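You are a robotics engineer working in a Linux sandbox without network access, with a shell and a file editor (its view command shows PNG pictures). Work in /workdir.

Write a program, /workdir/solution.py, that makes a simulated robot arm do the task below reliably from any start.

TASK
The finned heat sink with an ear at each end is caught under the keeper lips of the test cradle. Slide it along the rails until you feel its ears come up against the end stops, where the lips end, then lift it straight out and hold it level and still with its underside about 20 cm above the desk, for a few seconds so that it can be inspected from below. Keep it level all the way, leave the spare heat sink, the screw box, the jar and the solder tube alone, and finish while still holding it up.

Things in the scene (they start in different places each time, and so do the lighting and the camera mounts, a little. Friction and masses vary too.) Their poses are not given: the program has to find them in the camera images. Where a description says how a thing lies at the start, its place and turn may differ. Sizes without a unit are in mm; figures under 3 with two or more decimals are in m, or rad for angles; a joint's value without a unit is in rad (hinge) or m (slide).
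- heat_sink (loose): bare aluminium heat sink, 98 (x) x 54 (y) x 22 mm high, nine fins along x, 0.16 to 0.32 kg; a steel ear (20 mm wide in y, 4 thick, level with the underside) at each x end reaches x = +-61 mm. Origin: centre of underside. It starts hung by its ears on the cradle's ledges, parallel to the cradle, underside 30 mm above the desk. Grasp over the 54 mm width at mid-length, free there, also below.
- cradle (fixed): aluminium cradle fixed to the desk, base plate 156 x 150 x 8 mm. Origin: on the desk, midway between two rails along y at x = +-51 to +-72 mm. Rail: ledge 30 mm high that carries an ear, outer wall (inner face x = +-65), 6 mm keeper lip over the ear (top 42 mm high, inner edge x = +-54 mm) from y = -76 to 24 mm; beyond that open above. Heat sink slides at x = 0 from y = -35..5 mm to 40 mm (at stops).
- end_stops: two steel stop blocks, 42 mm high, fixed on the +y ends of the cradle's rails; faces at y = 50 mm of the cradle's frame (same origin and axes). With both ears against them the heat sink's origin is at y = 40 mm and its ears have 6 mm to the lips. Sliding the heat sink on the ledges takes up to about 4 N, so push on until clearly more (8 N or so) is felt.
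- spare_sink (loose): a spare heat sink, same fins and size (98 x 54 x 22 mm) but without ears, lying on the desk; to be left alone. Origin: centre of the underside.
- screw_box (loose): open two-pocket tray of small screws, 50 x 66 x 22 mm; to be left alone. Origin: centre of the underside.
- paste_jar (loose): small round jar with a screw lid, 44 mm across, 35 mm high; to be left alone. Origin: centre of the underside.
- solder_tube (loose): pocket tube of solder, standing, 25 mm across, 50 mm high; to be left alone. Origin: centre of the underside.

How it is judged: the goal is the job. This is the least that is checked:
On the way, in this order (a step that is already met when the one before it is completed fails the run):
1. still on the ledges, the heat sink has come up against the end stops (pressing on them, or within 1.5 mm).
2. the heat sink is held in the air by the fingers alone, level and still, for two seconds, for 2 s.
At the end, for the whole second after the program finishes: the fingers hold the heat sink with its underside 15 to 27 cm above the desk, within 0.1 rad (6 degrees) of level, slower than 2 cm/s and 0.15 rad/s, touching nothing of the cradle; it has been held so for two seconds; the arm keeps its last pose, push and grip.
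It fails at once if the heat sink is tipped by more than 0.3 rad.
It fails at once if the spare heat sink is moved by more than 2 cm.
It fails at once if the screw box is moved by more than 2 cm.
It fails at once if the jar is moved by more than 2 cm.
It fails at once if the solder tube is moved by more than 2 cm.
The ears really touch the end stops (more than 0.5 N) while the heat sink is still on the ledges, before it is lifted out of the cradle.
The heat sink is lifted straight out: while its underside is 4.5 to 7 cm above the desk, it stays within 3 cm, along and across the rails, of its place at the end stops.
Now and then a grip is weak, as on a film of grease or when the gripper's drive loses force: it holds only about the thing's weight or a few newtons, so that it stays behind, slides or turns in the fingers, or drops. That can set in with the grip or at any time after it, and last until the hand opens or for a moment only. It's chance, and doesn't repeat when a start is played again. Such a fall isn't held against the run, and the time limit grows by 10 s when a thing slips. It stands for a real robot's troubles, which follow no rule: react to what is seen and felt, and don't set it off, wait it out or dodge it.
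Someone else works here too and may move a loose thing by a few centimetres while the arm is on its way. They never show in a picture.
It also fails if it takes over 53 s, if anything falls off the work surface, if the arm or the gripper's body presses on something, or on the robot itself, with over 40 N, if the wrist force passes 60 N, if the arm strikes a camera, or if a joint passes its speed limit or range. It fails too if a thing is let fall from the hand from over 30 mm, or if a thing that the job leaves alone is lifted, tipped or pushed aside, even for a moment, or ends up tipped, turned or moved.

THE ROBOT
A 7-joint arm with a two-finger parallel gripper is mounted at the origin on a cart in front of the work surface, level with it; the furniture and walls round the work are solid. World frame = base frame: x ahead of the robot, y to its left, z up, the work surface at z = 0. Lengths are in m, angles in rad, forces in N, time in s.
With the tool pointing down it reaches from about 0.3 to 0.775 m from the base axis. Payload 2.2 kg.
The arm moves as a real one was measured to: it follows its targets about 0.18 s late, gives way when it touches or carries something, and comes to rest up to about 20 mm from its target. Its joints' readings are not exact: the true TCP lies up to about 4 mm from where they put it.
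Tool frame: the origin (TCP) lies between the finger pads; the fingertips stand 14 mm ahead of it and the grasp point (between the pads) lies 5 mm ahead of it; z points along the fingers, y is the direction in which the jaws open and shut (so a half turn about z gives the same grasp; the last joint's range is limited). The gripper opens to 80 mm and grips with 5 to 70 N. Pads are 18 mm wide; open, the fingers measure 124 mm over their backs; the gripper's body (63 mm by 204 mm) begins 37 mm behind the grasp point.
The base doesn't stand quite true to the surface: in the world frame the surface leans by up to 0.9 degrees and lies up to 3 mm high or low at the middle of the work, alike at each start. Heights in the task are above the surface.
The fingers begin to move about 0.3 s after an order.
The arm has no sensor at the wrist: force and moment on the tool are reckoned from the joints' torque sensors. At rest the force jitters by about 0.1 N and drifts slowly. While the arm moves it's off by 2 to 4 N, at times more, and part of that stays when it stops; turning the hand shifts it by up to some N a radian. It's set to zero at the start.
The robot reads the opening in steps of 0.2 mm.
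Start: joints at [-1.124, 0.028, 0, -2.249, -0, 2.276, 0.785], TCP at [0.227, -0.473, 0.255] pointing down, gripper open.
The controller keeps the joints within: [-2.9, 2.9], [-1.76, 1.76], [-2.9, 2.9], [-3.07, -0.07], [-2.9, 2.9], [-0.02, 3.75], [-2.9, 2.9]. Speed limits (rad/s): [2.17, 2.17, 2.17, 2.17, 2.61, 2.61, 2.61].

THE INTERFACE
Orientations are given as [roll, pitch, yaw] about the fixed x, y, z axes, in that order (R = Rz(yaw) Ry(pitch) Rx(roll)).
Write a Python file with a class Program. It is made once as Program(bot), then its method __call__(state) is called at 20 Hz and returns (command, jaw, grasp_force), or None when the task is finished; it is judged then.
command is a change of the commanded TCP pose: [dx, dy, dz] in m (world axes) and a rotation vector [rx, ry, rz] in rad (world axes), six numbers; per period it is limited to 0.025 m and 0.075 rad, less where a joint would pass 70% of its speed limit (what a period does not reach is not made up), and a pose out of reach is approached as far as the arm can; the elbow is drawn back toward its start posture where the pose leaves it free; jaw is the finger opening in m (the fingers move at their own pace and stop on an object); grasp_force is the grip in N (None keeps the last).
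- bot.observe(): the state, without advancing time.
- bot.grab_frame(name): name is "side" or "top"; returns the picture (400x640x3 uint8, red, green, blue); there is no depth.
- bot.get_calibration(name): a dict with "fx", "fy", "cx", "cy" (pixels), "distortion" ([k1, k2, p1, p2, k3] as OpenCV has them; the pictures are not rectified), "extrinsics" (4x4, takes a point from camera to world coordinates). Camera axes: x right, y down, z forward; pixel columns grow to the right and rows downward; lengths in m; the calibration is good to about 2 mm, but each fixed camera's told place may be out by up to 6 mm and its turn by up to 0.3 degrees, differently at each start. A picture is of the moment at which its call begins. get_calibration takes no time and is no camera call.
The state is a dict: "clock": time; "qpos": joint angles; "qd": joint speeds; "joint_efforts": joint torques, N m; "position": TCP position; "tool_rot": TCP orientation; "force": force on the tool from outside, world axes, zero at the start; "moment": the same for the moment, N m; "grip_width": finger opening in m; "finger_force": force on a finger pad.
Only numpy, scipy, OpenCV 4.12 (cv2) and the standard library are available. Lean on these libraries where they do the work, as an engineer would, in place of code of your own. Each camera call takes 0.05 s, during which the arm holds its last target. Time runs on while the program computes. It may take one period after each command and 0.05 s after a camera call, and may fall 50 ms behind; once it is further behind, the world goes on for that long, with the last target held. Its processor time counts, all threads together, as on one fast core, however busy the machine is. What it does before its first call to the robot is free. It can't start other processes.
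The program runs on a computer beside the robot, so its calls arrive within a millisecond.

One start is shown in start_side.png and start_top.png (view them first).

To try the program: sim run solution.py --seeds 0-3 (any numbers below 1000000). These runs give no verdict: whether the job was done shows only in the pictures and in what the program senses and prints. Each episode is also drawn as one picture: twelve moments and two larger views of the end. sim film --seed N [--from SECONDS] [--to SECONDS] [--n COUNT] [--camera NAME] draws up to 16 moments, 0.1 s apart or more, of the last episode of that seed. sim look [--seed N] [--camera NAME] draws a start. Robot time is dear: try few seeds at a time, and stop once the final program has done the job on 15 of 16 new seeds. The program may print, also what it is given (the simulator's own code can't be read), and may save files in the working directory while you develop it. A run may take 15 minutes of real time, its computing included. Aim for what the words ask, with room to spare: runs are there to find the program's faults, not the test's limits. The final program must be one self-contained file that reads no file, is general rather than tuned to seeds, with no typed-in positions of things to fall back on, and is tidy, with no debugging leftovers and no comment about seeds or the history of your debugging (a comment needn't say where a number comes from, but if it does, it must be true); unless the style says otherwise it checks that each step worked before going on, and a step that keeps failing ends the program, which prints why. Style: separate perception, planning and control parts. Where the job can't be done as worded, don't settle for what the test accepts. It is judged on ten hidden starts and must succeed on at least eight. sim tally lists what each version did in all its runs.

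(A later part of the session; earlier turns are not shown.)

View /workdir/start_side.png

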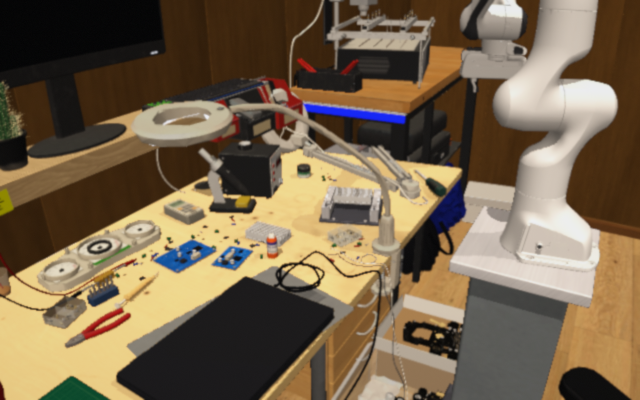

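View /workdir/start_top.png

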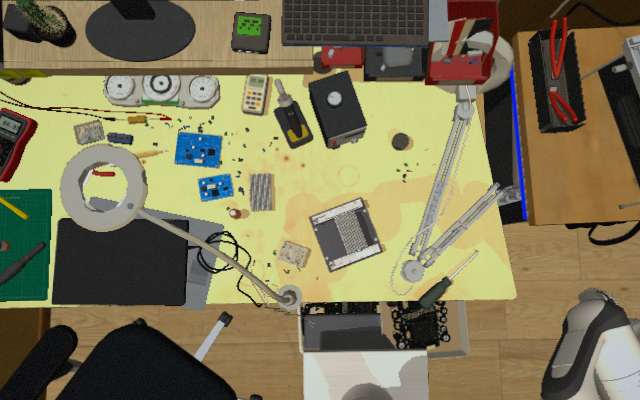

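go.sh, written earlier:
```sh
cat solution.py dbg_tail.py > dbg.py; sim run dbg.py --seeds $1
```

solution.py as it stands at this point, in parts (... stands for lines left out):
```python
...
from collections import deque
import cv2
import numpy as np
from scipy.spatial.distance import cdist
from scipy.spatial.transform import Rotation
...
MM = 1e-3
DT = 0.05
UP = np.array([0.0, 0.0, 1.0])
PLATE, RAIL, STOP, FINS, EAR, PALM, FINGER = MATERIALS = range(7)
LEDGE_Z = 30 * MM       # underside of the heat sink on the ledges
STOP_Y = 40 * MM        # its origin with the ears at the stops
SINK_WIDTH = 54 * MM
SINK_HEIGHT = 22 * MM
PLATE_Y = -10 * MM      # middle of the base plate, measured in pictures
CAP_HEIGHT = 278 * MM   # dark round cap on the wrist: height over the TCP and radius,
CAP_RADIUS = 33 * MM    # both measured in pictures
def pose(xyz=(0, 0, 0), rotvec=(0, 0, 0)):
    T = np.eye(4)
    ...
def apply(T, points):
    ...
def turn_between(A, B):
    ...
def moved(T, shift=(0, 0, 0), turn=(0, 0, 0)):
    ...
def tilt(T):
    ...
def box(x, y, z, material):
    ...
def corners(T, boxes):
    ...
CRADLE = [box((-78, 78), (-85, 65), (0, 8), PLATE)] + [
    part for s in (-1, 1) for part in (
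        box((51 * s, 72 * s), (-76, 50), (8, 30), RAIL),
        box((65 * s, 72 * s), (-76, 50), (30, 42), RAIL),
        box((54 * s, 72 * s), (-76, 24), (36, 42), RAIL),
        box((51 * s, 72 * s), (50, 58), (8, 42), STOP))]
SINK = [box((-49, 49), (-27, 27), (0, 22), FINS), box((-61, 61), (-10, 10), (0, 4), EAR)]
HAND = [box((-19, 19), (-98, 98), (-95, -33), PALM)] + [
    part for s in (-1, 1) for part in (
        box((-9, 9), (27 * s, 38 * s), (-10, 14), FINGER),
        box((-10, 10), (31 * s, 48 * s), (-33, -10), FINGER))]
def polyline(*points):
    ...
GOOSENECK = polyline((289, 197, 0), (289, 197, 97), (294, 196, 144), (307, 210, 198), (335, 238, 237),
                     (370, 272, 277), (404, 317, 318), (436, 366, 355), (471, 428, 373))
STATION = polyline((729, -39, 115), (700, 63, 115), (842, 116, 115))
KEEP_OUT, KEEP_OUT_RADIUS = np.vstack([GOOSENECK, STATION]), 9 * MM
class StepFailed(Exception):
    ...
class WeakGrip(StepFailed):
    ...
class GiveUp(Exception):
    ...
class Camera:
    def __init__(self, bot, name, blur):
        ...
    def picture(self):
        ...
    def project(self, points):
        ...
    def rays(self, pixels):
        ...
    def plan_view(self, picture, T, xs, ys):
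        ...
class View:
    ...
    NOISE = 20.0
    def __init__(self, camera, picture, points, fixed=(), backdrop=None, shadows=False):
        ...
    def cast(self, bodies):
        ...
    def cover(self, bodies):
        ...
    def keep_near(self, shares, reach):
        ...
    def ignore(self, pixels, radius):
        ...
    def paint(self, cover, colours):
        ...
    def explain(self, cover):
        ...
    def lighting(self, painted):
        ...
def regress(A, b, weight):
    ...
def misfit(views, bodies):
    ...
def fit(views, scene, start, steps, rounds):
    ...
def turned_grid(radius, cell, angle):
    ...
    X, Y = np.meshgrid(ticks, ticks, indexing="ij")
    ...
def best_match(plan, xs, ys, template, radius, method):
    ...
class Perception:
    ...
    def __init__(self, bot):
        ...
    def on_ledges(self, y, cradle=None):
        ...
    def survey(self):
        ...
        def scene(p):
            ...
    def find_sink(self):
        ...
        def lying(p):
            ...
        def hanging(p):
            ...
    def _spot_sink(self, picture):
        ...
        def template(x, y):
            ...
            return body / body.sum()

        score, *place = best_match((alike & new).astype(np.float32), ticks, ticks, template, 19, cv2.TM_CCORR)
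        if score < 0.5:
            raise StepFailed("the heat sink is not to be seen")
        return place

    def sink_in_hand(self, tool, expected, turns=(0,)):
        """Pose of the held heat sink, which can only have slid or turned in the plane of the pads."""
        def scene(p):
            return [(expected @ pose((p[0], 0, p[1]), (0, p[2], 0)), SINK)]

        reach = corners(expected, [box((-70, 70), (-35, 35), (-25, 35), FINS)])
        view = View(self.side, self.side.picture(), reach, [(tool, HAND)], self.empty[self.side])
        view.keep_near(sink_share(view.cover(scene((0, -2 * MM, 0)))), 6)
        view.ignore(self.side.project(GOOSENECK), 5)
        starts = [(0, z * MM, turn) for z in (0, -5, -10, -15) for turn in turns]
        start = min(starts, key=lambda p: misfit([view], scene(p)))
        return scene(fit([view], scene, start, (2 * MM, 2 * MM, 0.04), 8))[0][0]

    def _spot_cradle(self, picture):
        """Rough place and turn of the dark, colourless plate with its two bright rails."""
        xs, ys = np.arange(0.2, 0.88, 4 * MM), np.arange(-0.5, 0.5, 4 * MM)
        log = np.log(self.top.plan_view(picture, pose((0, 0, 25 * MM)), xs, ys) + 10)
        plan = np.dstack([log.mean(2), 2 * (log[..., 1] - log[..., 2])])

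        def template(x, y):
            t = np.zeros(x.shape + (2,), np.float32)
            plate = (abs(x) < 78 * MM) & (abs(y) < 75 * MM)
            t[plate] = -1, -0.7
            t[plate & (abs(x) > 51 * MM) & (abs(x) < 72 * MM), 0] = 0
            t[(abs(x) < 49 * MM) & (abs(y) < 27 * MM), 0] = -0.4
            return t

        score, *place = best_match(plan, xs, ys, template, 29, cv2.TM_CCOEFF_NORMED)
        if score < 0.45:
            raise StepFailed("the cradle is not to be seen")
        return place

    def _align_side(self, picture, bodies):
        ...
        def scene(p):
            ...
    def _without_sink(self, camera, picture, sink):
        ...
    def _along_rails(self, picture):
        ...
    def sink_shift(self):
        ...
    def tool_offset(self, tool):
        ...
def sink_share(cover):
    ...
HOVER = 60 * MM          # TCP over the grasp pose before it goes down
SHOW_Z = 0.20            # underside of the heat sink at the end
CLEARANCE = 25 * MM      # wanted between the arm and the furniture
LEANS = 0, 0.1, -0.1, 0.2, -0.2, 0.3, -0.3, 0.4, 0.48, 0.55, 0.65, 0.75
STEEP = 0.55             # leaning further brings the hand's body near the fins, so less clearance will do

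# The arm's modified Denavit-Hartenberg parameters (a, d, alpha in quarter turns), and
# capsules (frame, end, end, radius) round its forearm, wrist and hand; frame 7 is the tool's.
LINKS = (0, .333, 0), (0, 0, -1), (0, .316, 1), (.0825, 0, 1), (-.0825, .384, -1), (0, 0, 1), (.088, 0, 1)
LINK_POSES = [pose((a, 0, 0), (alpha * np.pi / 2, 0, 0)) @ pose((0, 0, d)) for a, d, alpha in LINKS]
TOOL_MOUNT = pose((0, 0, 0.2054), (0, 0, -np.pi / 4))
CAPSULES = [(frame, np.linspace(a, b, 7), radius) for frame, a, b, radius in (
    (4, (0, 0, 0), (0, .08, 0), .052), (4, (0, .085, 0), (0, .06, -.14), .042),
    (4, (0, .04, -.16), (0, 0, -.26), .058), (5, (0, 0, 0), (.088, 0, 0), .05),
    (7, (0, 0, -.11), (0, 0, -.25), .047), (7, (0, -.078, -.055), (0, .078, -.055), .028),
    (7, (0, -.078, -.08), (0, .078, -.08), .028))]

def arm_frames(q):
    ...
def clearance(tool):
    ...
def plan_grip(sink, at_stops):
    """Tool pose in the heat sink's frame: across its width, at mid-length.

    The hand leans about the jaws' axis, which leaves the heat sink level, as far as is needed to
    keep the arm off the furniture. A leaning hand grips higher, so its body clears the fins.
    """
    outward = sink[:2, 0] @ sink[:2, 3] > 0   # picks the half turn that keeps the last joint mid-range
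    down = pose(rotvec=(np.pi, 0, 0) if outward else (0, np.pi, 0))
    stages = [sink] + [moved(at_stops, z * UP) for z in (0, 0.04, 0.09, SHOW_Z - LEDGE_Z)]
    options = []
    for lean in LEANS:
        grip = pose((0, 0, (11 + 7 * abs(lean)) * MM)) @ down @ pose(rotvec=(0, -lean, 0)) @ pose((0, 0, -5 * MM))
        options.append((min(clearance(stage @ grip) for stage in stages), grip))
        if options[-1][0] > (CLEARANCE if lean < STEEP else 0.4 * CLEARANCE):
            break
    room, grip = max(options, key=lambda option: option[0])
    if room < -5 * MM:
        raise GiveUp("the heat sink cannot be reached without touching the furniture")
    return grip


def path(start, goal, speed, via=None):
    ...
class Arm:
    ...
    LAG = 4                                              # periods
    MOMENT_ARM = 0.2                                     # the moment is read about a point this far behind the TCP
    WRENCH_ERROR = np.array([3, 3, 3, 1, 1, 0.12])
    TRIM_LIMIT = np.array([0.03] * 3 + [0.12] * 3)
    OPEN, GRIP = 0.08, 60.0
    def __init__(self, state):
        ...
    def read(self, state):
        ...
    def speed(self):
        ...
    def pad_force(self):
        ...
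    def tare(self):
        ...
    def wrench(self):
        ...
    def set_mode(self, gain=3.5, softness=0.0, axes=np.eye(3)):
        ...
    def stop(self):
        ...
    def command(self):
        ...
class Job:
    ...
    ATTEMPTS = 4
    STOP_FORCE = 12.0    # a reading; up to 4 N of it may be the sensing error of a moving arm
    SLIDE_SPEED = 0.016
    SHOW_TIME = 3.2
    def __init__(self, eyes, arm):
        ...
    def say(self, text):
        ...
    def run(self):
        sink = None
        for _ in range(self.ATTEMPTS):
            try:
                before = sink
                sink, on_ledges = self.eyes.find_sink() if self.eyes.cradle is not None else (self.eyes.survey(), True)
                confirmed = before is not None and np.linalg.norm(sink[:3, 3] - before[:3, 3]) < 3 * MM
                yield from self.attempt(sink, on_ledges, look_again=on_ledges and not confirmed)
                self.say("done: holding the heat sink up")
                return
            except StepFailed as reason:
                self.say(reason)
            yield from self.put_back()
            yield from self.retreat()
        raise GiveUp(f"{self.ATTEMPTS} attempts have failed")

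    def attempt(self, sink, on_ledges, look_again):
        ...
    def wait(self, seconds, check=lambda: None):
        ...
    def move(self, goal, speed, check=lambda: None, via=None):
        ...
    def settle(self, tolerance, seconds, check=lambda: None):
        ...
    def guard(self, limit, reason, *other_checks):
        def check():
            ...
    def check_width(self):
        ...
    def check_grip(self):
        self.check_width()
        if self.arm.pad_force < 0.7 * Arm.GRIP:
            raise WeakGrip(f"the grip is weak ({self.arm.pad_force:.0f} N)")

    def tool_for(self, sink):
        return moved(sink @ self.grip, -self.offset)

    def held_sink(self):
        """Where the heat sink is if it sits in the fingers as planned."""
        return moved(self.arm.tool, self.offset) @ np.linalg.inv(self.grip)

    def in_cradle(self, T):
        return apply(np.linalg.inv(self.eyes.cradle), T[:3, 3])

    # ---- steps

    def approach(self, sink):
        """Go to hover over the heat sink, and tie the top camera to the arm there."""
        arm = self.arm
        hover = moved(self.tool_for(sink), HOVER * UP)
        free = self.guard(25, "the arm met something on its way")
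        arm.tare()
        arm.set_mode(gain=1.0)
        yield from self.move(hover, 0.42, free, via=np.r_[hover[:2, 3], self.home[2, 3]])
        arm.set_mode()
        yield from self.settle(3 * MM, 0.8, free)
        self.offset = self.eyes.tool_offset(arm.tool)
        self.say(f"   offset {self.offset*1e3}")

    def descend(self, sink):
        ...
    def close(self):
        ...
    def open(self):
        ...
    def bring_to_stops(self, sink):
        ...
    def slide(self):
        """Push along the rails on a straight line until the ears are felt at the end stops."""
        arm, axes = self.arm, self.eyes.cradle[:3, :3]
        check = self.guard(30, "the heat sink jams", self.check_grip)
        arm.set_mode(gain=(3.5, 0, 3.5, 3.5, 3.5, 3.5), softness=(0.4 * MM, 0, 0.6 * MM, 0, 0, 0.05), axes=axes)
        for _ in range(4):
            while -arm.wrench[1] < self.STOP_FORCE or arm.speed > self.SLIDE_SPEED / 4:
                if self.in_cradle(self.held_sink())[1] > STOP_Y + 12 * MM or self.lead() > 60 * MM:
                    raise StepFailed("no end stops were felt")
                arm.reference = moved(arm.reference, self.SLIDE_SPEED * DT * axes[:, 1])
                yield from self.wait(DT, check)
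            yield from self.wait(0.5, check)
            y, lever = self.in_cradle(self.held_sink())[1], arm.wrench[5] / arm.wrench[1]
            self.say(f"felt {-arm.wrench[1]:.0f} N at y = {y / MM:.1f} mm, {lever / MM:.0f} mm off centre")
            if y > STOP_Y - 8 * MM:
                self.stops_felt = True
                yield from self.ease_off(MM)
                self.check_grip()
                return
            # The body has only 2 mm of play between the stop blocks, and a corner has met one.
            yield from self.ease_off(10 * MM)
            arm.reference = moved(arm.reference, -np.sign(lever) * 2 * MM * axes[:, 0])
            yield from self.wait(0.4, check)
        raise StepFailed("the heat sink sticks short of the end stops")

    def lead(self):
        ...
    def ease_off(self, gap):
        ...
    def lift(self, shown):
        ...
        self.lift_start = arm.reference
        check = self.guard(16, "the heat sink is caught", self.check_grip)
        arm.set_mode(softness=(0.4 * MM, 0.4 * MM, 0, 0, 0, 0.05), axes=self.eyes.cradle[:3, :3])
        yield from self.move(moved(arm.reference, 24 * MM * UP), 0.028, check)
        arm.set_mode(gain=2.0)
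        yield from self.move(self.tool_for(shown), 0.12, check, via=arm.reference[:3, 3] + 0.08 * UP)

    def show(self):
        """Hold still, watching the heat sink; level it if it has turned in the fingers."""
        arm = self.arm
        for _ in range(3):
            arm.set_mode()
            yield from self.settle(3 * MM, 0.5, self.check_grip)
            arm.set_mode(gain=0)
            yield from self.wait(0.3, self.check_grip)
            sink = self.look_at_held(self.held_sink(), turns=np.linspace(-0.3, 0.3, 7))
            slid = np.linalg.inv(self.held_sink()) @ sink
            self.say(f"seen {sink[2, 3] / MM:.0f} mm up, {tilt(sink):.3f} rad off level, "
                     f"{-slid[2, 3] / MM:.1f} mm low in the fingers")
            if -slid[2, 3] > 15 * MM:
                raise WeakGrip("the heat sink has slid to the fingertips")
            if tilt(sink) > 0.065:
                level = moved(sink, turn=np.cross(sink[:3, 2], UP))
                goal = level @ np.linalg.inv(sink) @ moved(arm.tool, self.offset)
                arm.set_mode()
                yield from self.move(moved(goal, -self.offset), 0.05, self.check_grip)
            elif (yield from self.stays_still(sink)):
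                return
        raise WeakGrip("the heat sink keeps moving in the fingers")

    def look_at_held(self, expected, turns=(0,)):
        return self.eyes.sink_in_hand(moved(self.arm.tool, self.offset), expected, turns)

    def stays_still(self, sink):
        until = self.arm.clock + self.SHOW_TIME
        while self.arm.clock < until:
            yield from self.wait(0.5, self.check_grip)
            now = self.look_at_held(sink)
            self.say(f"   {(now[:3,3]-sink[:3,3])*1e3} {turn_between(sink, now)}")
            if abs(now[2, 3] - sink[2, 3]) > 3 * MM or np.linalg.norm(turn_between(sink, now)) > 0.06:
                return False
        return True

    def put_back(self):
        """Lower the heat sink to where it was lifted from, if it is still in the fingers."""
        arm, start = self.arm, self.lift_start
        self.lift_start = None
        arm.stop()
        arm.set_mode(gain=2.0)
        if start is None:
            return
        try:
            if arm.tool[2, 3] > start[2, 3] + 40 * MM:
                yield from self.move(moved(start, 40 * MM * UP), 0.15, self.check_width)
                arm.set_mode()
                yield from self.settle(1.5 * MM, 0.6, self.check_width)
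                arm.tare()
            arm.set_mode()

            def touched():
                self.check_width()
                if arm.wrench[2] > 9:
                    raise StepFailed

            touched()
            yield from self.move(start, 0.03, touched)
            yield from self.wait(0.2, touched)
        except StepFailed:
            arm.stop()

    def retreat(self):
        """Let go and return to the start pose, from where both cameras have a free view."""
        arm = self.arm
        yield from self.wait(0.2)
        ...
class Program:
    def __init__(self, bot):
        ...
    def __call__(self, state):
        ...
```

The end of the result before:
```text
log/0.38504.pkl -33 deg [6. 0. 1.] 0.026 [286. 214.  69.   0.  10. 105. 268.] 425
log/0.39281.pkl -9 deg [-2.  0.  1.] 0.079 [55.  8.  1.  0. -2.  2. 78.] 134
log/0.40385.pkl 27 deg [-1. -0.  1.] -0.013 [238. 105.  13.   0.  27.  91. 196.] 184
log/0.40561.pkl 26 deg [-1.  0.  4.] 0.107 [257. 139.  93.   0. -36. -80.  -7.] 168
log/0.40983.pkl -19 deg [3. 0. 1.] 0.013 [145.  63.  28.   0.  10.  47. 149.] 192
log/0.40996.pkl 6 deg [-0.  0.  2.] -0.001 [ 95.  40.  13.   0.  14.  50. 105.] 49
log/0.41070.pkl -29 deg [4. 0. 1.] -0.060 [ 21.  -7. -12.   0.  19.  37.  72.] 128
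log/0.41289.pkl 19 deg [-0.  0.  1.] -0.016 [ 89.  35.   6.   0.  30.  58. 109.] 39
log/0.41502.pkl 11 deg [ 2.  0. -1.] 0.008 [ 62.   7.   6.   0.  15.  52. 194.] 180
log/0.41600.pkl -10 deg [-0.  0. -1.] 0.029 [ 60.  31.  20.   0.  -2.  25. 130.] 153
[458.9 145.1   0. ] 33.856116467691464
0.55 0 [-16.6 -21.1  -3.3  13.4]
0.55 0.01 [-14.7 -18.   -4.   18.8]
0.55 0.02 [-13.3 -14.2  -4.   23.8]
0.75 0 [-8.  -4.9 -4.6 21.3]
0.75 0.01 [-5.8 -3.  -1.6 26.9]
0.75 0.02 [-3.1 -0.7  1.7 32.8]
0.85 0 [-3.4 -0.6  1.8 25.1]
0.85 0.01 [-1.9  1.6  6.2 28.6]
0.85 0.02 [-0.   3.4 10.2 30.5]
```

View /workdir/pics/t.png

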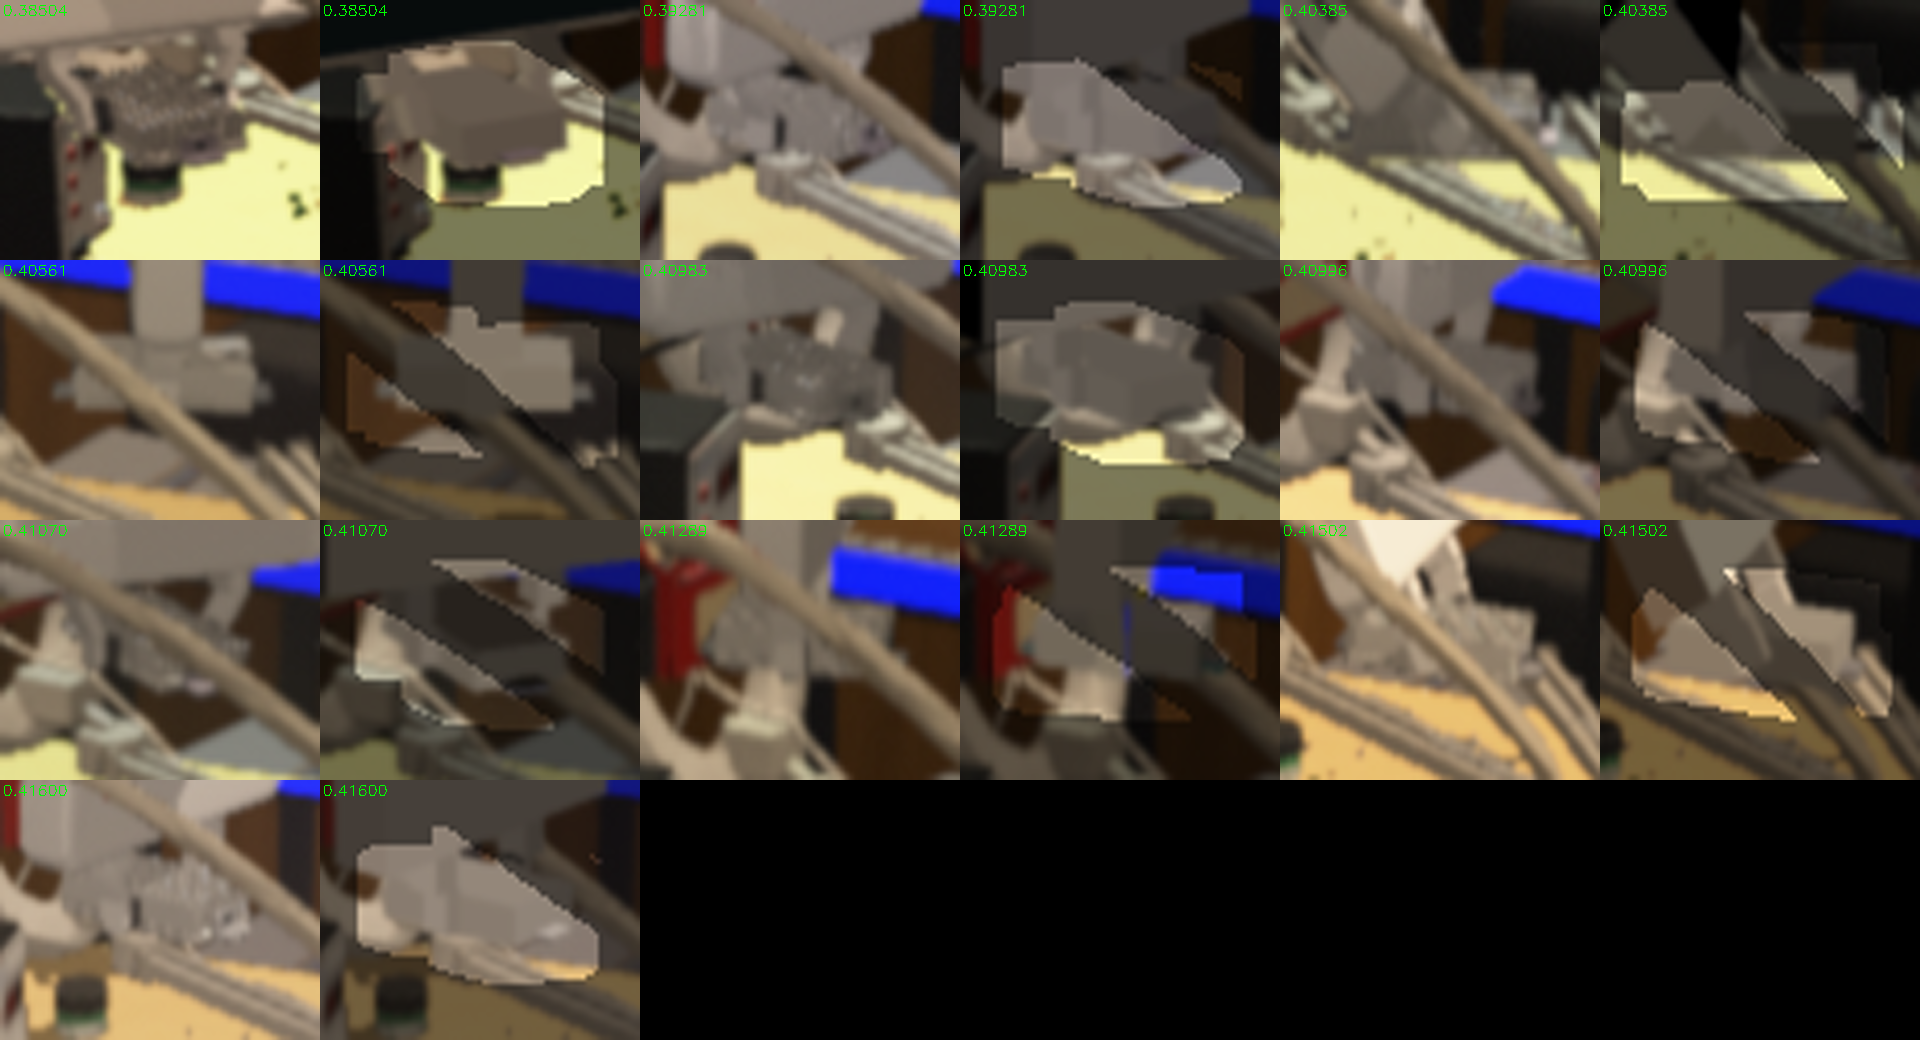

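```bash
cd /workdir; python3 - <<'E'
s=open('solution.py').read()
def rep(a,b):
    global s
    assert s.count(a)==1,a
    s=s.replace(a,b)
rep("expected, turns=(0,)):\n        \"\"\"Pose of the held","expected):\n        \"\"\"Pose of the held")
a=s.index("        starts = [(0, z * MM, turn)");b=s.index("    def _spot_cradle")
s=s[:a]+'''        starts = sorted(((0, z * MM, turn / 10) for z in (0, -5, -10, -15) for turn in range(-3, 4)),
                        key=lambda p: misfit([view], scene(p)))
        turned = scene(fit([view], scene, starts[0], (2 * MM, 2 * MM, 0.04), 8))
        start = next(p[:2] for p in starts if p[2] == 0)
        straight = scene((*fit([view], lambda p: scene((*p, 0)), start, (2 * MM, 2 * MM), 6), 0))
        # When little of the heat sink is in view a turn can fit by chance, so it must fit clearly better.
        clearly_turned = misfit([view], turned) < 0.95 * misfit([view], straight) - 8
        return (turned if clearly_turned else straight)[0][0]

'''+s[b:]
a=s.index("    def show(self)");b=s.index("    def put_back")
s=s[:a]+'''    def show(self):
        """Hold still, watching the heat sink; level it if it has turned in the fingers."""
        arm = self.arm
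        in_hand = np.linalg.inv(self.grip)
        for _ in range(3):
            arm.set_mode()
            yield from self.settle(3 * MM, 0.5, self.check_grip)
            arm.set_mode(gain=0)
            yield from self.wait(0.3, self.check_grip)
            in_hand = self.look_in_hand(in_hand)
            sink, slid = self.seen_tool() @ in_hand, -(self.grip @ in_hand)[2, 3]
            self.say(f"seen {sink[2, 3] / MM:.0f} mm up, {tilt(sink):.3f} rad off level, "
                     f"{slid / MM:.1f} mm low in the fingers")
            if slid > 15 * MM:
                raise WeakGrip("the heat sink has slid to the fingertips")
            if tilt(sink) > 0.05:
                level = moved(sink, turn=np.cross(sink[:3, 2], UP))
                arm.set_mode()
                yield from self.move(moved(level @ np.linalg.inv(in_hand), -self.offset), 0.05, self.check_grip)
            elif (yield from self.stays_still(in_hand)):
                return
        raise WeakGrip("the heat sink keeps moving in the fingers")

    def look_in_hand(self, expected):
        """Pose of the heat sink in the tool's frame."""
        tool = self.seen_tool()
        return np.linalg.inv(tool) @ self.eyes.sink_in_hand(tool, tool @ expected)

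    def stays_still(self, in_hand):
        until = self.arm.clock + self.SHOW_TIME
        while self.arm.clock < until:
            yield from self.wait(0.5, self.check_grip)
            change = np.linalg.inv(in_hand) @ self.look_in_hand(in_hand)
            if abs(change[2, 3]) > 3 * MM or tilt(change) > 0.04:
                return False
        self.check_grip()
        return True

'''+s[b:]
rep('''    def held_sink(self):
        """Where the heat sink is if it sits in the fingers as planned."""
        return moved(self.arm.tool, self.offset) @ np.linalg.inv(self.grip)
''','''    def seen_tool(self):
        return moved(self.arm.tool, self.offset)
''')
s=s.replace("self.in_cradle(self.held_sink())","self.in_cradle(self.seen_tool())")
rep('''        self.say(f"   offset {self.offset*1e3}")\n''','')
import re
s=re.sub(r"        self\.(info|costs) = .*\n","",s)
rep("    if room < -5 * MM:","    if room < -CAPSULE_SLACK:")
rep("TOOL_MOUNT =","CAPSULE_SLACK = 10 * MM   # about how much roomier than the arm the capsules are\nTOOL_MOUNT =")
rep('''                before = sink
                sink, on_ledges = self.eyes.find_sink() if self.eyes.cradle is not None else (self.eyes.survey(), True)
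''','''                before = sink
                sink, on_ledges = self.eyes.find_sink() if before is not None else (self.eyes.survey(), True)
''')
rep('''        try:
            if arm.tool[2, 3] > start''','''
        def not_touching():
            self.check_width()
            if arm.wrench[2] > 9:
                raise StepFailed("the heat sink has touched down")

        try:
            if arm.tool[2, 3] > start''')
rep('''
            def touched():
                self.check_width()
                if arm.wrench[2] > 9:
                    raise StepFailed

            touched()
            yield from self.move(start, 0.03, touched)
            yield from self.wait(0.2, touched)
''','''            not_touching()
            yield from self.move(start, 0.035, not_touching)
            yield from self.wait(0.2, not_touching)
''')
open('solution.py','w').write(s)
E
sed -n '/^class Perception/,$p' solution.py; sh go.sh 219
```

```text
class Perception:
    """Finds things in the top camera's idea of the world; the side camera is aligned to that."""

    def __init__(self, bot):
        self.top, self.side = Camera(bot, "top", 0.5), Camera(bot, "side", 0.75)
        self.cameras = self.top, self.side
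        self.cradle = None
        self.empty = {}      # per camera: the scene without the heat sink, the arm out of the way
        self.darkest = {}    # per camera: the plate's colour; what is darker than that is shadow
        self.colour = None   # of the heat sink from above
        self.side_y = None   # where along the rails the side camera last saw the heat sink

    def on_ledges(self, y, cradle=None):
        return (self.cradle if cradle is None else cradle) @ pose((0, y, LEDGE_Z))

    def survey(self):
        """Find the cradle, and return the pose of the heat sink in it."""
        top, side = self.top.picture(), self.side.picture()
        x, y, yaw = self._spot_cradle(top)
        plate = pose((x, y, 0), (0, 0, yaw))

        def scene(p):
            cradle = pose((p[0], p[1], 0), (0, 0, p[2])) @ pose((0, -PLATE_Y, 0))
            return [(cradle, CRADLE), (self.on_ledges(p[3], cradle), SINK)]

        view = View(self.top, top, corners(plate, [box((-84, 84), (-84, 84), (0, 52), PLATE)]))
        view.keep_near(1 - view.cover(scene((x, y, yaw, 0)))[:, 0], 4)
        sink_y = min(np.arange(-56, 41, 8) * MM, key=lambda s: misfit([view], scene((x, y, yaw, s))))
        steps = MM, MM, 0.015, 2 * MM
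        p = fit([view], scene, (x, y, yaw, sink_y), steps, 7)
        reverse = fit([view], scene, (p[0], p[1], p[2] + np.pi, 2 * PLATE_Y - p[3]), steps, 3)

        # Only fine detail of the rails tells which end has the stops, so shadows are discounted.
        view.shadows = True
        bodies = min(scene(p), scene(reverse), key=lambda b: misfit([view], b))
        (self.cradle, _), (sink, _) = bodies
        self._align_side(side, bodies)
        for camera, picture in zip(self.cameras, (top, side)):
            self.empty[camera] = self._without_sink(camera, picture, sink)
        fins = self.top.plan_view(top, sink @ pose((0, 0, SINK_HEIGHT)),
                                  np.arange(-40, 41) * MM, np.arange(-20, 21) * MM)
        self.colour = fins.mean((0, 1))
        self.side_y = self._along_rails(side)
        return sink

    def find_sink(self):
        """Pose of the heat sink however it lies in or near the cradle, and whether it is on the ledges."""
        pictures = [camera.picture() for camera in self.cameras]
        x, y, yaw = self._spot_sink(pictures[0])

        def lying(p):
            return [(self.cradle @ pose(p[:3], (0, 0, p[3])) @ pose(rotvec=(p[4], p[5], 0))
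                     @ pose((0, 0, -SINK_HEIGHT / 2)), SINK)]

        def hanging(p):
            return [(self.cradle @ pose((p[0], p[1], LEDGE_Z), (0, 0, p[2])), SINK)]

        reach = corners(self.cradle @ pose((x, y, 0), (0, 0, yaw)), [box((-65, 65), (-38, 38), (0, 70), FINS)])
        views = [View(camera, np.maximum(picture, self.darkest[camera]), reach, [(self.cradle, CRADLE)],
                      np.maximum(self.empty[camera], self.darkest[camera]))
                 for camera, picture in zip(self.cameras, pictures)]
        views[1].ignore(self.side.project(GOOSENECK), 4)
        starts = [(x, y, z * MM, yaw, roll, 0) for z in (14, 30, 42, 53) for roll in (-0.4, 0, 0.4)]
        starts.sort(key=lambda p: misfit(views, lying(p)))
        steps = 1.5 * MM, 1.5 * MM, 2 * MM, 0.03, 0.06, 0.04
        free = min((lying(fit(views, lying, p, steps, 6)) for p in starts[:2]), key=lambda b: misfit(views, b))
        p = fit(views, hanging, (0, y, 0), (MM, MM, 0.02), 5)
        fits_rails = abs(p[0]) < 6 * MM and abs(p[2]) < 0.2 and -80 * MM < p[1] < STOP_Y + 4 * MM
        if fits_rails and misfit(views, hanging(p)) < 1.06 * misfit(views, free):
            self.side_y = self._along_rails(pictures[1])
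            return hanging((p[0], p[1], 0))[0][0], True
        return free[0][0], False

    def _spot_sink(self, picture):
        """Rough place and turn, in the cradle's frame, of what is new and has the heat sink's colour."""
        ticks = np.arange(-0.24, 0.24, 3 * MM)
        plane = self.cradle @ pose((0, 0, LEDGE_Z + SINK_HEIGHT))
        now, empty = (np.log(cv2.GaussianBlur(self.top.plan_view(p, plane, ticks, ticks), (5, 5), 1) + 10)
                      for p in (picture, self.empty[self.top]))
        contrast = now - np.log(self.colour + 10)
        alike = (np.ptp(contrast, axis=2) < 0.15) & (abs(contrast.mean(2)) < 0.45)
        new = abs(now - empty).max(2) > 0.1

        def template(x, y):
            body = ((abs(x) < 49 * MM) & (abs(y) < 27 * MM)).astype(np.float32)
            return body / body.sum()

        score, *place = best_match((alike & new).astype(np.float32), ticks, ticks, template, 19, cv2.TM_CCORR)
        if score < 0.5:
            raise StepFailed("the heat sink is not to be seen")
        return place

    def sink_in_hand(self, tool, expected):
        """Pose of the held heat sink, which can only have slid or turned in the plane of the pads."""
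        def scene(p):
            return [(expected @ pose((p[0], 0, p[1]), (0, p[2], 0)), SINK)]

        reach = corners(expected, [box((-70, 70), (-35, 35), (-25, 35), FINS)])
        view = View(self.side, self.side.picture(), reach, [(tool, HAND)], self.empty[self.side])
        view.keep_near(sink_share(view.cover(scene((0, -2 * MM, 0)))), 6)
        view.ignore(self.side.project(GOOSENECK), 5)
        starts = sorted(((0, z * MM, turn / 10) for z in (0, -5, -10, -15) for turn in range(-3, 4)),
                        key=lambda p: misfit([view], scene(p)))
        turned = scene(fit([view], scene, starts[0], (2 * MM, 2 * MM, 0.04), 8))
        start = next(p[:2] for p in starts if p[2] == 0)
        straight = scene((*fit([view], lambda p: scene((*p, 0)), start, (2 * MM, 2 * MM), 6), 0))
        # When little of the heat sink is in view a turn can fit by chance, so it must fit clearly better.
        clearly_turned = misfit([view], turned) < 0.95 * misfit([view], straight) - 8
        return (turned if clearly_turned else straight)[0][0]

    def _spot_cradle(self, picture):
        """Rough place and turn of the dark, colourless plate with its two bright rails."""
        xs, ys = np.arange(0.2, 0.88, 4 * MM), np.arange(-0.5, 0.5, 4 * MM)
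        log = np.log(self.top.plan_view(picture, pose((0, 0, 25 * MM)), xs, ys) + 10)
        plan = np.dstack([log.mean(2), 2 * (log[..., 1] - log[..., 2])])

        def template(x, y):
            t = np.zeros(x.shape + (2,), np.float32)
            plate = (abs(x) < 78 * MM) & (abs(y) < 75 * MM)
            t[plate] = -1, -0.7
            t[plate & (abs(x) > 51 * MM) & (abs(x) < 72 * MM), 0] = 0
            t[(abs(x) < 49 * MM) & (abs(y) < 27 * MM), 0] = -0.4
            return t

        score, *place = best_match(plan, xs, ys, template, 29, cv2.TM_CCOEFF_NORMED)
        if score < 0.45:
            raise StepFailed("the cradle is not to be seen")
        return place

    def _align_side(self, picture, bodies):
        """Shift the side camera across its line of sight until it agrees on where `bodies` are."""
        axes = self.side.T[:3, :2]

        def scene(p):
            return [(moved(T, axes @ p), boxes) for T, boxes in bodies]

        view = View(self.side, picture, corners(self.cradle, [box((-95, 95), (-100, 80), (-10, 65), PLATE)]))
        p = 0, 0
        for reach, step, rounds in (8, 3 * MM, 7), (3, MM, 4):
            view.keep_near(1 - view.cover(scene(p))[:, 0], reach)
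            p = fit([view], scene, p, (step, step), rounds)
        self.side.T = moved(self.side.T, -axes @ p)

    def _without_sink(self, camera, picture, sink):
        view = View(camera, picture, corners(self.cradle, CRADLE + SINK), [(self.cradle, CRADLE)])
        cover = view.cover([(sink, SINK)])
        view.keep_near(1 - cover[:, 0], 3)
        colours = view.explain(cover)[1]
        self.darkest[camera] = np.percentile(view.pixels[cover[:, 3 + 3 * PLATE] > 0.9], 70, axis=0).astype(np.float32)
        view.keep_near(sink_share(cover), 1)
        patch = np.where(view.mask[:, None] > 0, view.cover([]) @ colours, view.pixels)
        empty = picture.copy()
        empty[view.window] = patch.reshape(*view.shape, 3)
        return empty

    def _along_rails(self, picture):
        """Where along the rails the side camera sees the heat sink."""
        ys = np.arange(-64, 45, 4) * MM
        reach = np.vstack([corners(self.on_ledges(y), SINK) for y in ys[[0, -1]]])
        view = View(self.side, picture, reach, [(self.cradle, CRADLE)], shadows=True)
        covers = [view.cover([(self.on_ledges(y), SINK)]) for y in ys]
        view.keep_near(np.max([sink_share(cover) for cover in covers], 0), 1)
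        costs = np.array([view.explain(cover)[0] for cover in covers])
        best = ys[costs.argmin()]
        return fit([view], lambda p: [(self.on_ledges(p[0]), SINK)], [best], [2 * MM], 2)[0]

    def sink_shift(self):
        """How far the heat sink has moved along the rails since it was last found."""
        return self._along_rails(self.side.picture()) - self.side_y

    def tool_offset(self, tool):
        """Where the top camera sees the tool, less where the arm reports it."""
        cap = tool @ pose((0, 0, -CAP_HEIGHT))
        ticks = np.arange(-62, 63) * MM
        plan = np.log(self.top.plan_view(self.top.picture().mean(2), cap, ticks, ticks) + 10)
        slope = np.dstack(np.gradient(plan))
        slope /= np.linalg.norm(slope, axis=2, keepdims=True) + 0.06
        outward = np.dstack(turned_grid(40, MM, 0))
        radius = np.linalg.norm(outward, axis=2, keepdims=True)
        rim = np.exp(-((radius - CAP_RADIUS) / MM) ** 2 / 2)
        template = (rim / rim.sum() * outward / CAP_RADIUS).astype(np.float32)
        scores = cv2.matchTemplate(slope, template, cv2.TM_CCORR)
        fine = cv2.resize(scores, None, fx=5, fy=5, interpolation=cv2.INTER_CUBIC)
        _, score, _, (column, row) = cv2.minMaxLoc(fine)
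        if score < 0.3:
            raise StepFailed("the wrist is not to be seen from above")
        offset = cap[:3, :2] @ (ticks[40] + (np.array([row, column]) - 2) * MM / 5)
        sight = cap[:3, 3] - self.top.T[:3, 3]
        return offset - sight * offset[2] / sight[2]


def sink_share(cover):
    return cover[:, 1 + 3 * FINS:4 + 3 * EAR].sum(1)


# ====================================================================== planning

HOVER = 60 * MM          # TCP over the grasp pose before it goes down
SHOW_Z = 0.20            # underside of the heat sink at the end
CLEARANCE = 25 * MM      # wanted between the arm and the furniture
LEANS = 0, 0.1, -0.1, 0.2, -0.2, 0.3, -0.3, 0.4, 0.48, 0.55, 0.65, 0.75
STEEP = 0.55             # leaning further brings the hand's body near the fins, so less clearance will do

# The arm's modified Denavit-Hartenberg parameters (a, d, alpha in quarter turns), and
# capsules (frame, end, end, radius) round its forearm, wrist and hand; frame 7 is the tool's.
LINKS = (0, .333, 0), (0, 0, -1), (0, .316, 1), (.0825, 0, 1), (-.0825, .384, -1), (0, 0, 1), (.088, 0, 1)
LINK_POSES = [pose((a, 0, 0), (alpha * np.pi / 2, 0, 0)) @ pose((0, 0, d)) for a, d, alpha in LINKS]
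CAPSULE_SLACK = 10 * MM   # about how much roomier than the arm the capsules are
TOOL_MOUNT = pose((0, 0, 0.2054), (0, 0, -np.pi / 4))
CAPSULES = [(frame, np.linspace(a, b, 7), radius) for frame, a, b, radius in (
    (4, (0, 0, 0), (0, .08, 0), .052), (4, (0, .085, 0), (0, .06, -.14), .042),
    (4, (0, .04, -.16), (0, 0, -.26), .058), (5, (0, 0, 0), (.088, 0, 0), .05),
    (7, (0, 0, -.11), (0, 0, -.25), .047), (7, (0, -.078, -.055), (0, .078, -.055), .028),
    (7, (0, -.078, -.08), (0, .078, -.08), .028))]


def arm_frames(q):
    frames = [np.eye(4)]
    for link, angle in zip(LINK_POSES, q):
        frames.append(frames[-1] @ link @ pose(rotvec=(0, 0, angle)))
    return np.array(frames[1:] + [frames[-1] @ TOOL_MOUNT])


def clearance(tool):
    """Distance from the furniture of the arm at a tool pose, with the elbow up, where it settles.

    A nearly straight wrist counts as little room too, because the forearm may then swing round.
    """
    bearing = np.arctan2(tool[1, 3], tool[0, 3])
    q = np.array([bearing, 0.4, 0, -2.2, 0, 2.5, np.pi / 4 + bearing - np.arctan2(tool[1, 0], tool[0, 0])])
    free = [0, 1, 3, 4, 5, 6]
    for _ in range(12):
        frames = arm_frames(q)
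        error = np.r_[tool[:3, 3] - frames[7, :3, 3], turn_between(frames[7], tool)]
        if np.abs(error).max() < MM:
            break
        axes = frames[free, :3, 2]
        J = np.hstack([np.cross(axes, frames[7, :3, 3] - frames[free, :3, 3]), axes]).T
        q[free] += np.clip(np.linalg.solve(J.T @ J + 1e-4 * np.eye(6), J.T @ error), -0.4, 0.4)
    gaps = [cdist(apply(frames[k], line), KEEP_OUT).min() - radius for k, line, radius in CAPSULES]
    return min(min(gaps) - KEEP_OUT_RADIUS, 0.2 * (2.95 - q[5]))


def plan_grip(sink, at_stops):
    """Tool pose in the heat sink's frame: across its width, at mid-length.

    The hand leans about the jaws' axis, which leaves the heat sink level, as far as is needed to
    keep the arm off the furniture. A leaning hand grips higher, so its body clears the fins.
    """
    outward = sink[:2, 0] @ sink[:2, 3] > 0   # picks the half turn that keeps the last joint mid-range
    down = pose(rotvec=(np.pi, 0, 0) if outward else (0, np.pi, 0))
    stages = [sink] + [moved(at_stops, z * UP) for z in (0, 0.04, 0.09, SHOW_Z - LEDGE_Z)]
    options = []
    for lean in LEANS:
        grip = pose((0, 0, (11 + 7 * abs(lean)) * MM)) @ down @ pose(rotvec=(0, -lean, 0)) @ pose((0, 0, -5 * MM))
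        options.append((min(clearance(stage @ grip) for stage in stages), grip))
        if options[-1][0] > (CLEARANCE if lean < STEEP else 0.4 * CLEARANCE):
            break
    room, grip = max(options, key=lambda option: option[0])
    if room < -CAPSULE_SLACK:
        raise GiveUp("the heat sink cannot be reached without touching the furniture")
    return grip


def path(start, goal, speed, via=None):
    """One pose per period along a smooth line, or a curve bent toward the point `via`."""
    a, c = start[:3, 3], goal[:3, 3]
    b = (a + c) / 2 if via is None else via
    turn = turn_between(start, goal)
    points = np.linspace(0, 1, 50)[:, None]
    points = (1 - points) ** 2 * a + 2 * points * (1 - points) * b + points ** 2 * c
    along = np.r_[0, np.cumsum(np.linalg.norm(np.diff(points, axis=0), axis=1) + 1e-9)]
    duration = max(np.pi / 2 * along[-1] / speed, 1.5 * np.linalg.norm(turn), 0.3)
    for t in np.linspace(0, 1, int(duration / DT) + 2)[1:]:
        share = (1 - np.cos(np.pi * t)) / 2
        point = [np.interp(share * along[-1], along, axis) for axis in points.T]
        yield moved(start, point - a, share * turn)


# ======================================================================= control
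< truncated lines 281-297 >
....LAG + 1), self.LAG + 1)
        self.trim = np.zeros(6)
        self.jaw = self.OPEN
        self.tare()
        self.set_mode()

    def read(self, state):
        self.tool = pose(state["position"], Rotation.from_euler("xyz", state["tool_rot"]).as_rotvec())
        to_wrist = -self.MOMENT_ARM * self.tool[:3, 2]
        self.raw_wrench = np.r_[state["force"], state["moment"] + np.cross(to_wrist, state["force"])]
        self.clock, self.width = state["clock"], state["grip_width"]
        self.recent.append(np.r_[state["position"], state["finger_force"]])

    @property
    def speed(self):
        return np.linalg.norm(self.recent[-1][:3] - self.recent[0][:3]) / (DT * self.recent.maxlen)

    @property
    def pad_force(self):
        """The highest of the last few readings."""
        return max(reading[3] for reading in self.recent)

    def tare(self):
        self.zero = self.raw_wrench

    @property
    def wrench(self):
        """Force and moment on the tool since the last tare, in `axes`."""
        return self.axes.T @ (self.raw_wrench - self.zero)

    def set_mode(self, gain=3.5, softness=0.0, axes=np.eye(3)):
        self.gain, self.softness = np.asarray(gain), np.asarray(softness)
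        self.axes = np.kron(np.eye(2), axes)

    def stop(self):
        """Take the present position as the reference."""
        self.reference = moved(self.reference, self.tool[:3, 3] - self.reference[:3, 3])
        self.past.extend([self.reference] * len(self.past))

    def command(self):
        self.past.append(self.reference)
        due = self.past[0]
        error = self.axes.T @ np.r_[due[:3, 3] - self.tool[:3, 3], turn_between(self.tool, due)]
        error += self.softness * (self.wrench - np.clip(self.wrench, -self.WRENCH_ERROR, self.WRENCH_ERROR))
        rate = self.axes @ (self.gain * error)
        self.trim = np.clip(self.trim + DT * rate, -self.TRIM_LIMIT, self.TRIM_LIMIT)
        target = moved(self.reference, *np.split(self.trim + 0.08 * rate, 2))
        change = np.r_[target[:3, 3] - self.commanded[:3, 3], turn_between(self.commanded, target)]
        change /= max(1, np.linalg.norm(change[:3]) / 0.024, np.linalg.norm(change[3:]) / 0.07)
        self.commanded = moved(self.commanded, *np.split(change, 2))
        return change, self.jaw, self.GRIP


class Job:
    """The steps of the job, as generators that yield once per control period."""
    ATTEMPTS = 4
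    STOP_FORCE = 12.0    # a reading; up to 4 N of it may be the sensing error of a moving arm
    SLIDE_SPEED = 0.016
    SHOW_TIME = 3.2

    def __init__(self, eyes, arm):
        self.eyes, self.arm = eyes, arm
        self.home = arm.tool
        self.offset = np.zeros(3)   # the cameras' world less the arm's
        self.grip = None            # tool pose in the heat sink's frame
        self.lift_start = None      # tool pose from which the heat sink was lifted
        self.stops_felt = False

    def say(self, text):
        print(f"{self.arm.clock:5.1f} s  {text}")

    def run(self):
        sink = None
        for _ in range(self.ATTEMPTS):
            try:
                before = sink
                sink, on_ledges = self.eyes.find_sink() if before is not None else (self.eyes.survey(), True)
                confirmed = before is not None and np.linalg.norm(sink[:3, 3] - before[:3, 3]) < 3 * MM
                yield from self.attempt(sink, on_ledges, look_again=on_ledges and not confirmed)
                self.say("done: holding the heat sink up")
                return
            except StepFailed as reason:
                self.say(reason)
            yield from self.put_back()
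            yield from self.retreat()
        raise GiveUp(f"{self.ATTEMPTS} attempts have failed")

    def attempt(self, sink, on_ledges, look_again):
        if not (on_ledges or self.stops_felt):
            raise StepFailed("the heat sink is not on the ledges")
        at_stops = self.eyes.on_ledges(STOP_Y)
        self.grip = plan_grip(sink, at_stops)
        self.say(f"heat sink found {'on' if on_ledges else 'off'} the ledges; "
                 f"the hand will lean by {np.pi - tilt(self.grip):.2f} rad")
        yield
        yield from self.approach(sink)
        if look_again and abs(self.eyes.sink_shift()) > 9 * MM:
            raise StepFailed("the heat sink has been moved")
        yield from self.descend(sink)
        if on_ledges:
            yield from self.bring_to_stops(sink)
        else:
            yield from self.close()
        yield from self.lift(moved(at_stops, (SHOW_Z - LEDGE_Z) * UP))
        yield from self.show()

    # ---- motions and checks

    def wait(self, seconds, check=lambda: None):
        for _ in range(round(seconds / DT)):
            yield
            check()

    def move(self, goal, speed, check=lambda: None, via=None):
        for waypoint in path(self.arm.reference, goal, speed, via):
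            self.arm.reference = waypoint
            yield
            check()

    def settle(self, tolerance, seconds, check=lambda: None):
        arm = self.arm
        yield from self.wait(0.25, check)
        for _ in range(round(seconds / DT)):
            if (np.linalg.norm(arm.reference[:3, 3] - arm.tool[:3, 3]) < tolerance
                    and np.linalg.norm(turn_between(arm.tool, arm.reference)) < 10 * tolerance):
                return
            yield
            check()

    def guard(self, limit, reason, *other_checks):
        def check():
            for other in other_checks:
                other()
            if np.linalg.norm(self.arm.wrench[:3]) > limit:
                raise StepFailed(reason)
        return check

    def check_width(self):
        if abs(self.arm.width - SINK_WIDTH) > 5 * MM:
            raise StepFailed(f"the heat sink is not in the fingers (opening {self.arm.width / MM:.0f} mm)")

    def check_grip(self):
        self.check_width()
        if self.arm.pad_force < 0.7 * Arm.GRIP:
            raise WeakGrip(f"the grip is weak ({self.arm.pad_force:.0f} N)")

    def tool_for(self, sink):
        return moved(sink @ self.grip, -self.offset)

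    def seen_tool(self):
        return moved(self.arm.tool, self.offset)

    def in_cradle(self, T):
        return apply(np.linalg.inv(self.eyes.cradle), T[:3, 3])

    # ---- steps

    def approach(self, sink):
        """Go to hover over the heat sink, and tie the top camera to the arm there."""
        arm = self.arm
        hover = moved(self.tool_for(sink), HOVER * UP)
        free = self.guard(25, "the arm met something on its way")
        arm.tare()
        arm.set_mode(gain=1.0)
        yield from self.move(hover, 0.42, free, via=np.r_[hover[:2, 3], self.home[2, 3]])
        arm.set_mode()
        yield from self.settle(3 * MM, 0.8, free)
        self.offset = self.eyes.tool_offset(arm.tool)

    def descend(self, sink):
        arm, goal = self.arm, self.tool_for(sink)
        free = self.guard(10, "the fingers met something on the way down")
        arm.tare()
        yield from self.move(goal, 0.055, free, via=goal[:3, 3] + 0.9 * HOVER * UP)
        yield from self.settle(1.5 * MM, 0.8, free)

    def close(self):
        arm = self.arm
        arm.set_mode(gain=0)
        arm.jaw = 0.0
        yield from self.wait(0.3)
        arm.tare()
        yield from self.wait(0.6)
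        self.check_width()

    def open(self):
        self.arm.set_mode(gain=0)
        self.arm.jaw = Arm.OPEN
        yield from self.wait(0.7)
        if self.arm.width < SINK_WIDTH + 8 * MM:
            yield from self.wait(0.6)

    def bring_to_stops(self, sink):
        """Grip and slide; a grip that goes weak on the way is let go and taken anew."""
        arm = self.arm
        yield from self.close()
        arm.stop()
        arm.reference = moved(arm.reference, self.eyes.cradle[:3, :3] @ (-self.in_cradle(sink)[0], 0, -0.7 * MM))
        for _ in range(3):
            try:
                yield from self.slide()
                return
            except WeakGrip as reason:
                self.say(f"{reason}: gripping anew")
            yield from self.ease_off(0)
            yield from self.open()
            yield from self.close()
        raise StepFailed("the grip stays weak")

    def slide(self):
        """Push along the rails on a straight line until the ears are felt at the end stops."""
        arm, axes = self.arm, self.eyes.cradle[:3, :3]
        check = self.guard(30, "the heat sink jams", self.check_grip)
        arm.set_mode(gain=(3.5, 0, 3.5, 3.5, 3.5, 3.5), softness=(0.4 * MM, 0, 0.6 * MM, 0, 0, 0.05), axes=axes)
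        for _ in range(4):
            while -arm.wrench[1] < self.STOP_FORCE or arm.speed > self.SLIDE_SPEED / 4:
                if self.in_cradle(self.seen_tool())[1] > STOP_Y + 12 * MM or self.lead() > 60 * MM:
                    raise StepFailed("no end stops were felt")
                arm.reference = moved(arm.reference, self.SLIDE_SPEED * DT * axes[:, 1])
                yield from self.wait(DT, check)
            yield from self.wait(0.5, check)
            y, lever = self.in_cradle(self.seen_tool())[1], arm.wrench[5] / arm.wrench[1]
            self.say(f"felt {-arm.wrench[1]:.0f} N at y = {y / MM:.1f} mm, {lever / MM:.0f} mm off centre")
            if y > STOP_Y - 8 * MM:
                self.stops_felt = True
                yield from self.ease_off(MM)
                self.check_grip()
                return
            # The body has only 2 mm of play between the stop blocks, and a corner has met one.
            yield from self.ease_off(10 * MM)
            arm.reference = moved(arm.reference, -np.sign(lever) * 2 * MM * axes[:, 0])
            yield from self.wait(0.4, check)
        raise StepFailed("the heat sink sticks short of the end stops")

    def lead(self):
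        """How far the reference is ahead of the tool along the rails."""
        return (self.arm.reference[:3, 3] - self.arm.tool[:3, 3]) @ self.eyes.cradle[:3, 1]

    def ease_off(self, gap):
        yield from self.move(moved(self.arm.reference, -(self.lead() + gap) * self.eyes.cradle[:3, 1]), 0.08)
        yield from self.wait(0.2)

    def lift(self, shown):
        """Rise slowly until clear of the rails, then on up to put the heat sink at `shown`."""
        arm = self.arm
        self.lift_start = arm.reference
        check = self.guard(16, "the heat sink is caught", self.check_grip)
        arm.set_mode(softness=(0.4 * MM, 0.4 * MM, 0, 0, 0, 0.05), axes=self.eyes.cradle[:3, :3])
        yield from self.move(moved(arm.reference, 24 * MM * UP), 0.028, check)
        arm.set_mode(gain=2.0)
        yield from self.move(self.tool_for(shown), 0.12, check, via=arm.reference[:3, 3] + 0.08 * UP)

    def show(self):
        """Hold still, watching the heat sink; level it if it has turned in the fingers."""
        arm = self.arm
        in_hand = np.linalg.inv(self.grip)
        for _ in range(3):
            arm.set_mode()
            yield from self.settle(3 * MM, 0.5, self.check_grip)
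            arm.set_mode(gain=0)
            yield from self.wait(0.3, self.check_grip)
            in_hand = self.look_in_hand(in_hand)
            sink, slid = self.seen_tool() @ in_hand, -(self.grip @ in_hand)[2, 3]
            self.say(f"seen {sink[2, 3] / MM:.0f} mm up, {tilt(sink):.3f} rad off level, "
                     f"{slid / MM:.1f} mm low in the fingers")
            if slid > 15 * MM:
                raise WeakGrip("the heat sink has slid to the fingertips")
            if tilt(sink) > 0.05:
                level = moved(sink, turn=np.cross(sink[:3, 2], UP))
                arm.set_mode()
                yield from self.move(moved(level @ np.linalg.inv(in_hand), -self.offset), 0.05, self.check_grip)
            elif (yield from self.stays_still(in_hand)):
                return
        raise WeakGrip("the heat sink keeps moving in the fingers")

    def look_in_hand(self, expected):
        """Pose of the heat sink in the tool's frame."""
        tool = self.seen_tool()
        return np.linalg.inv(tool) @ self.eyes.sink_in_hand(tool, tool @ expected)

    def stays_still(self, in_hand):
        until = self.arm.clock + self.SHOW_TIME
        while self.arm.clock < until:
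            yield from self.wait(0.5, self.check_grip)
            change = np.linalg.inv(in_hand) @ self.look_in_hand(in_hand)
            if abs(change[2, 3]) > 3 * MM or tilt(change) > 0.04:
                return False
        self.check_grip()
        return True

    def put_back(self):
        """Lower the heat sink to where it was lifted from, if it is still in the fingers."""
        arm, start = self.arm, self.lift_start
        self.lift_start = None
        arm.stop()
        arm.set_mode(gain=2.0)
        if start is None:
            return

        def not_touching():
            self.check_width()
            if arm.wrench[2] > 9:
                raise StepFailed("the heat sink has touched down")

        try:
            if arm.tool[2, 3] > start[2, 3] + 40 * MM:
                yield from self.move(moved(start, 40 * MM * UP), 0.15, self.check_width)
                arm.set_mode()
                yield from self.settle(1.5 * MM, 0.6, self.check_width)
                arm.tare()
            arm.set_mode()
            not_touching()
            yield from self.move(start, 0.035, not_touching)
            yield from self.wait(0.2, not_touching)
        except StepFailed:
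            arm.stop()

    def retreat(self):
        """Let go and return to the start pose, from where both cameras have a free view."""
        arm = self.arm
        yield from self.wait(0.2)
        if arm.jaw < Arm.OPEN:
            yield from self.open()
        arm.set_mode(gain=2.0)
        rise = LEDGE_Z + HOVER + 25 * MM - arm.reference[2, 3]
        if rise > 0:
            yield from self.move(moved(arm.reference, rise * UP), 0.12)
        arm.set_mode(gain=1.0)
        yield from self.move(self.home, 0.42, via=np.r_[arm.reference[:2, 3], self.home[2, 3]])
        yield from self.wait(0.2)


class Program:
    def __init__(self, bot):
        self.arm = Arm(bot.observe())
        self.job = Job(Perception(bot), self.arm)
        self.steps = self.job.run()

    def __call__(self, state):
        self.arm.read(state)
        try:
            next(self.steps)
        except StopIteration:
            return None
        except GiveUp as reason:
            self.job.say(f"giving up: {reason}")
            return None
        return self.arm.command()
seed 219: ran (21.58 s, 0.53 s of it while the program computed)
  peaks (forces smoothed over 0.04 s; joint_speed as a share of its limit): {'wrist_N': 11.14, 'joint_speed': 0.46}
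  printed:
      0.0 s  heat sink found on the ledges; the hand will lean by 0.75 rad
     11.8 s  felt 13 N at y = 33.0 mm, -0 mm off centre
     16.9 s  seen 198 mm up, 0.000 rad off level, 1.7 mm low in the fingers
     20.2 s  done: holding the heat sink up
    log 0.41205
seed 219 drawn, picture: /workdir/pics/film_45_219.png
1 run
```

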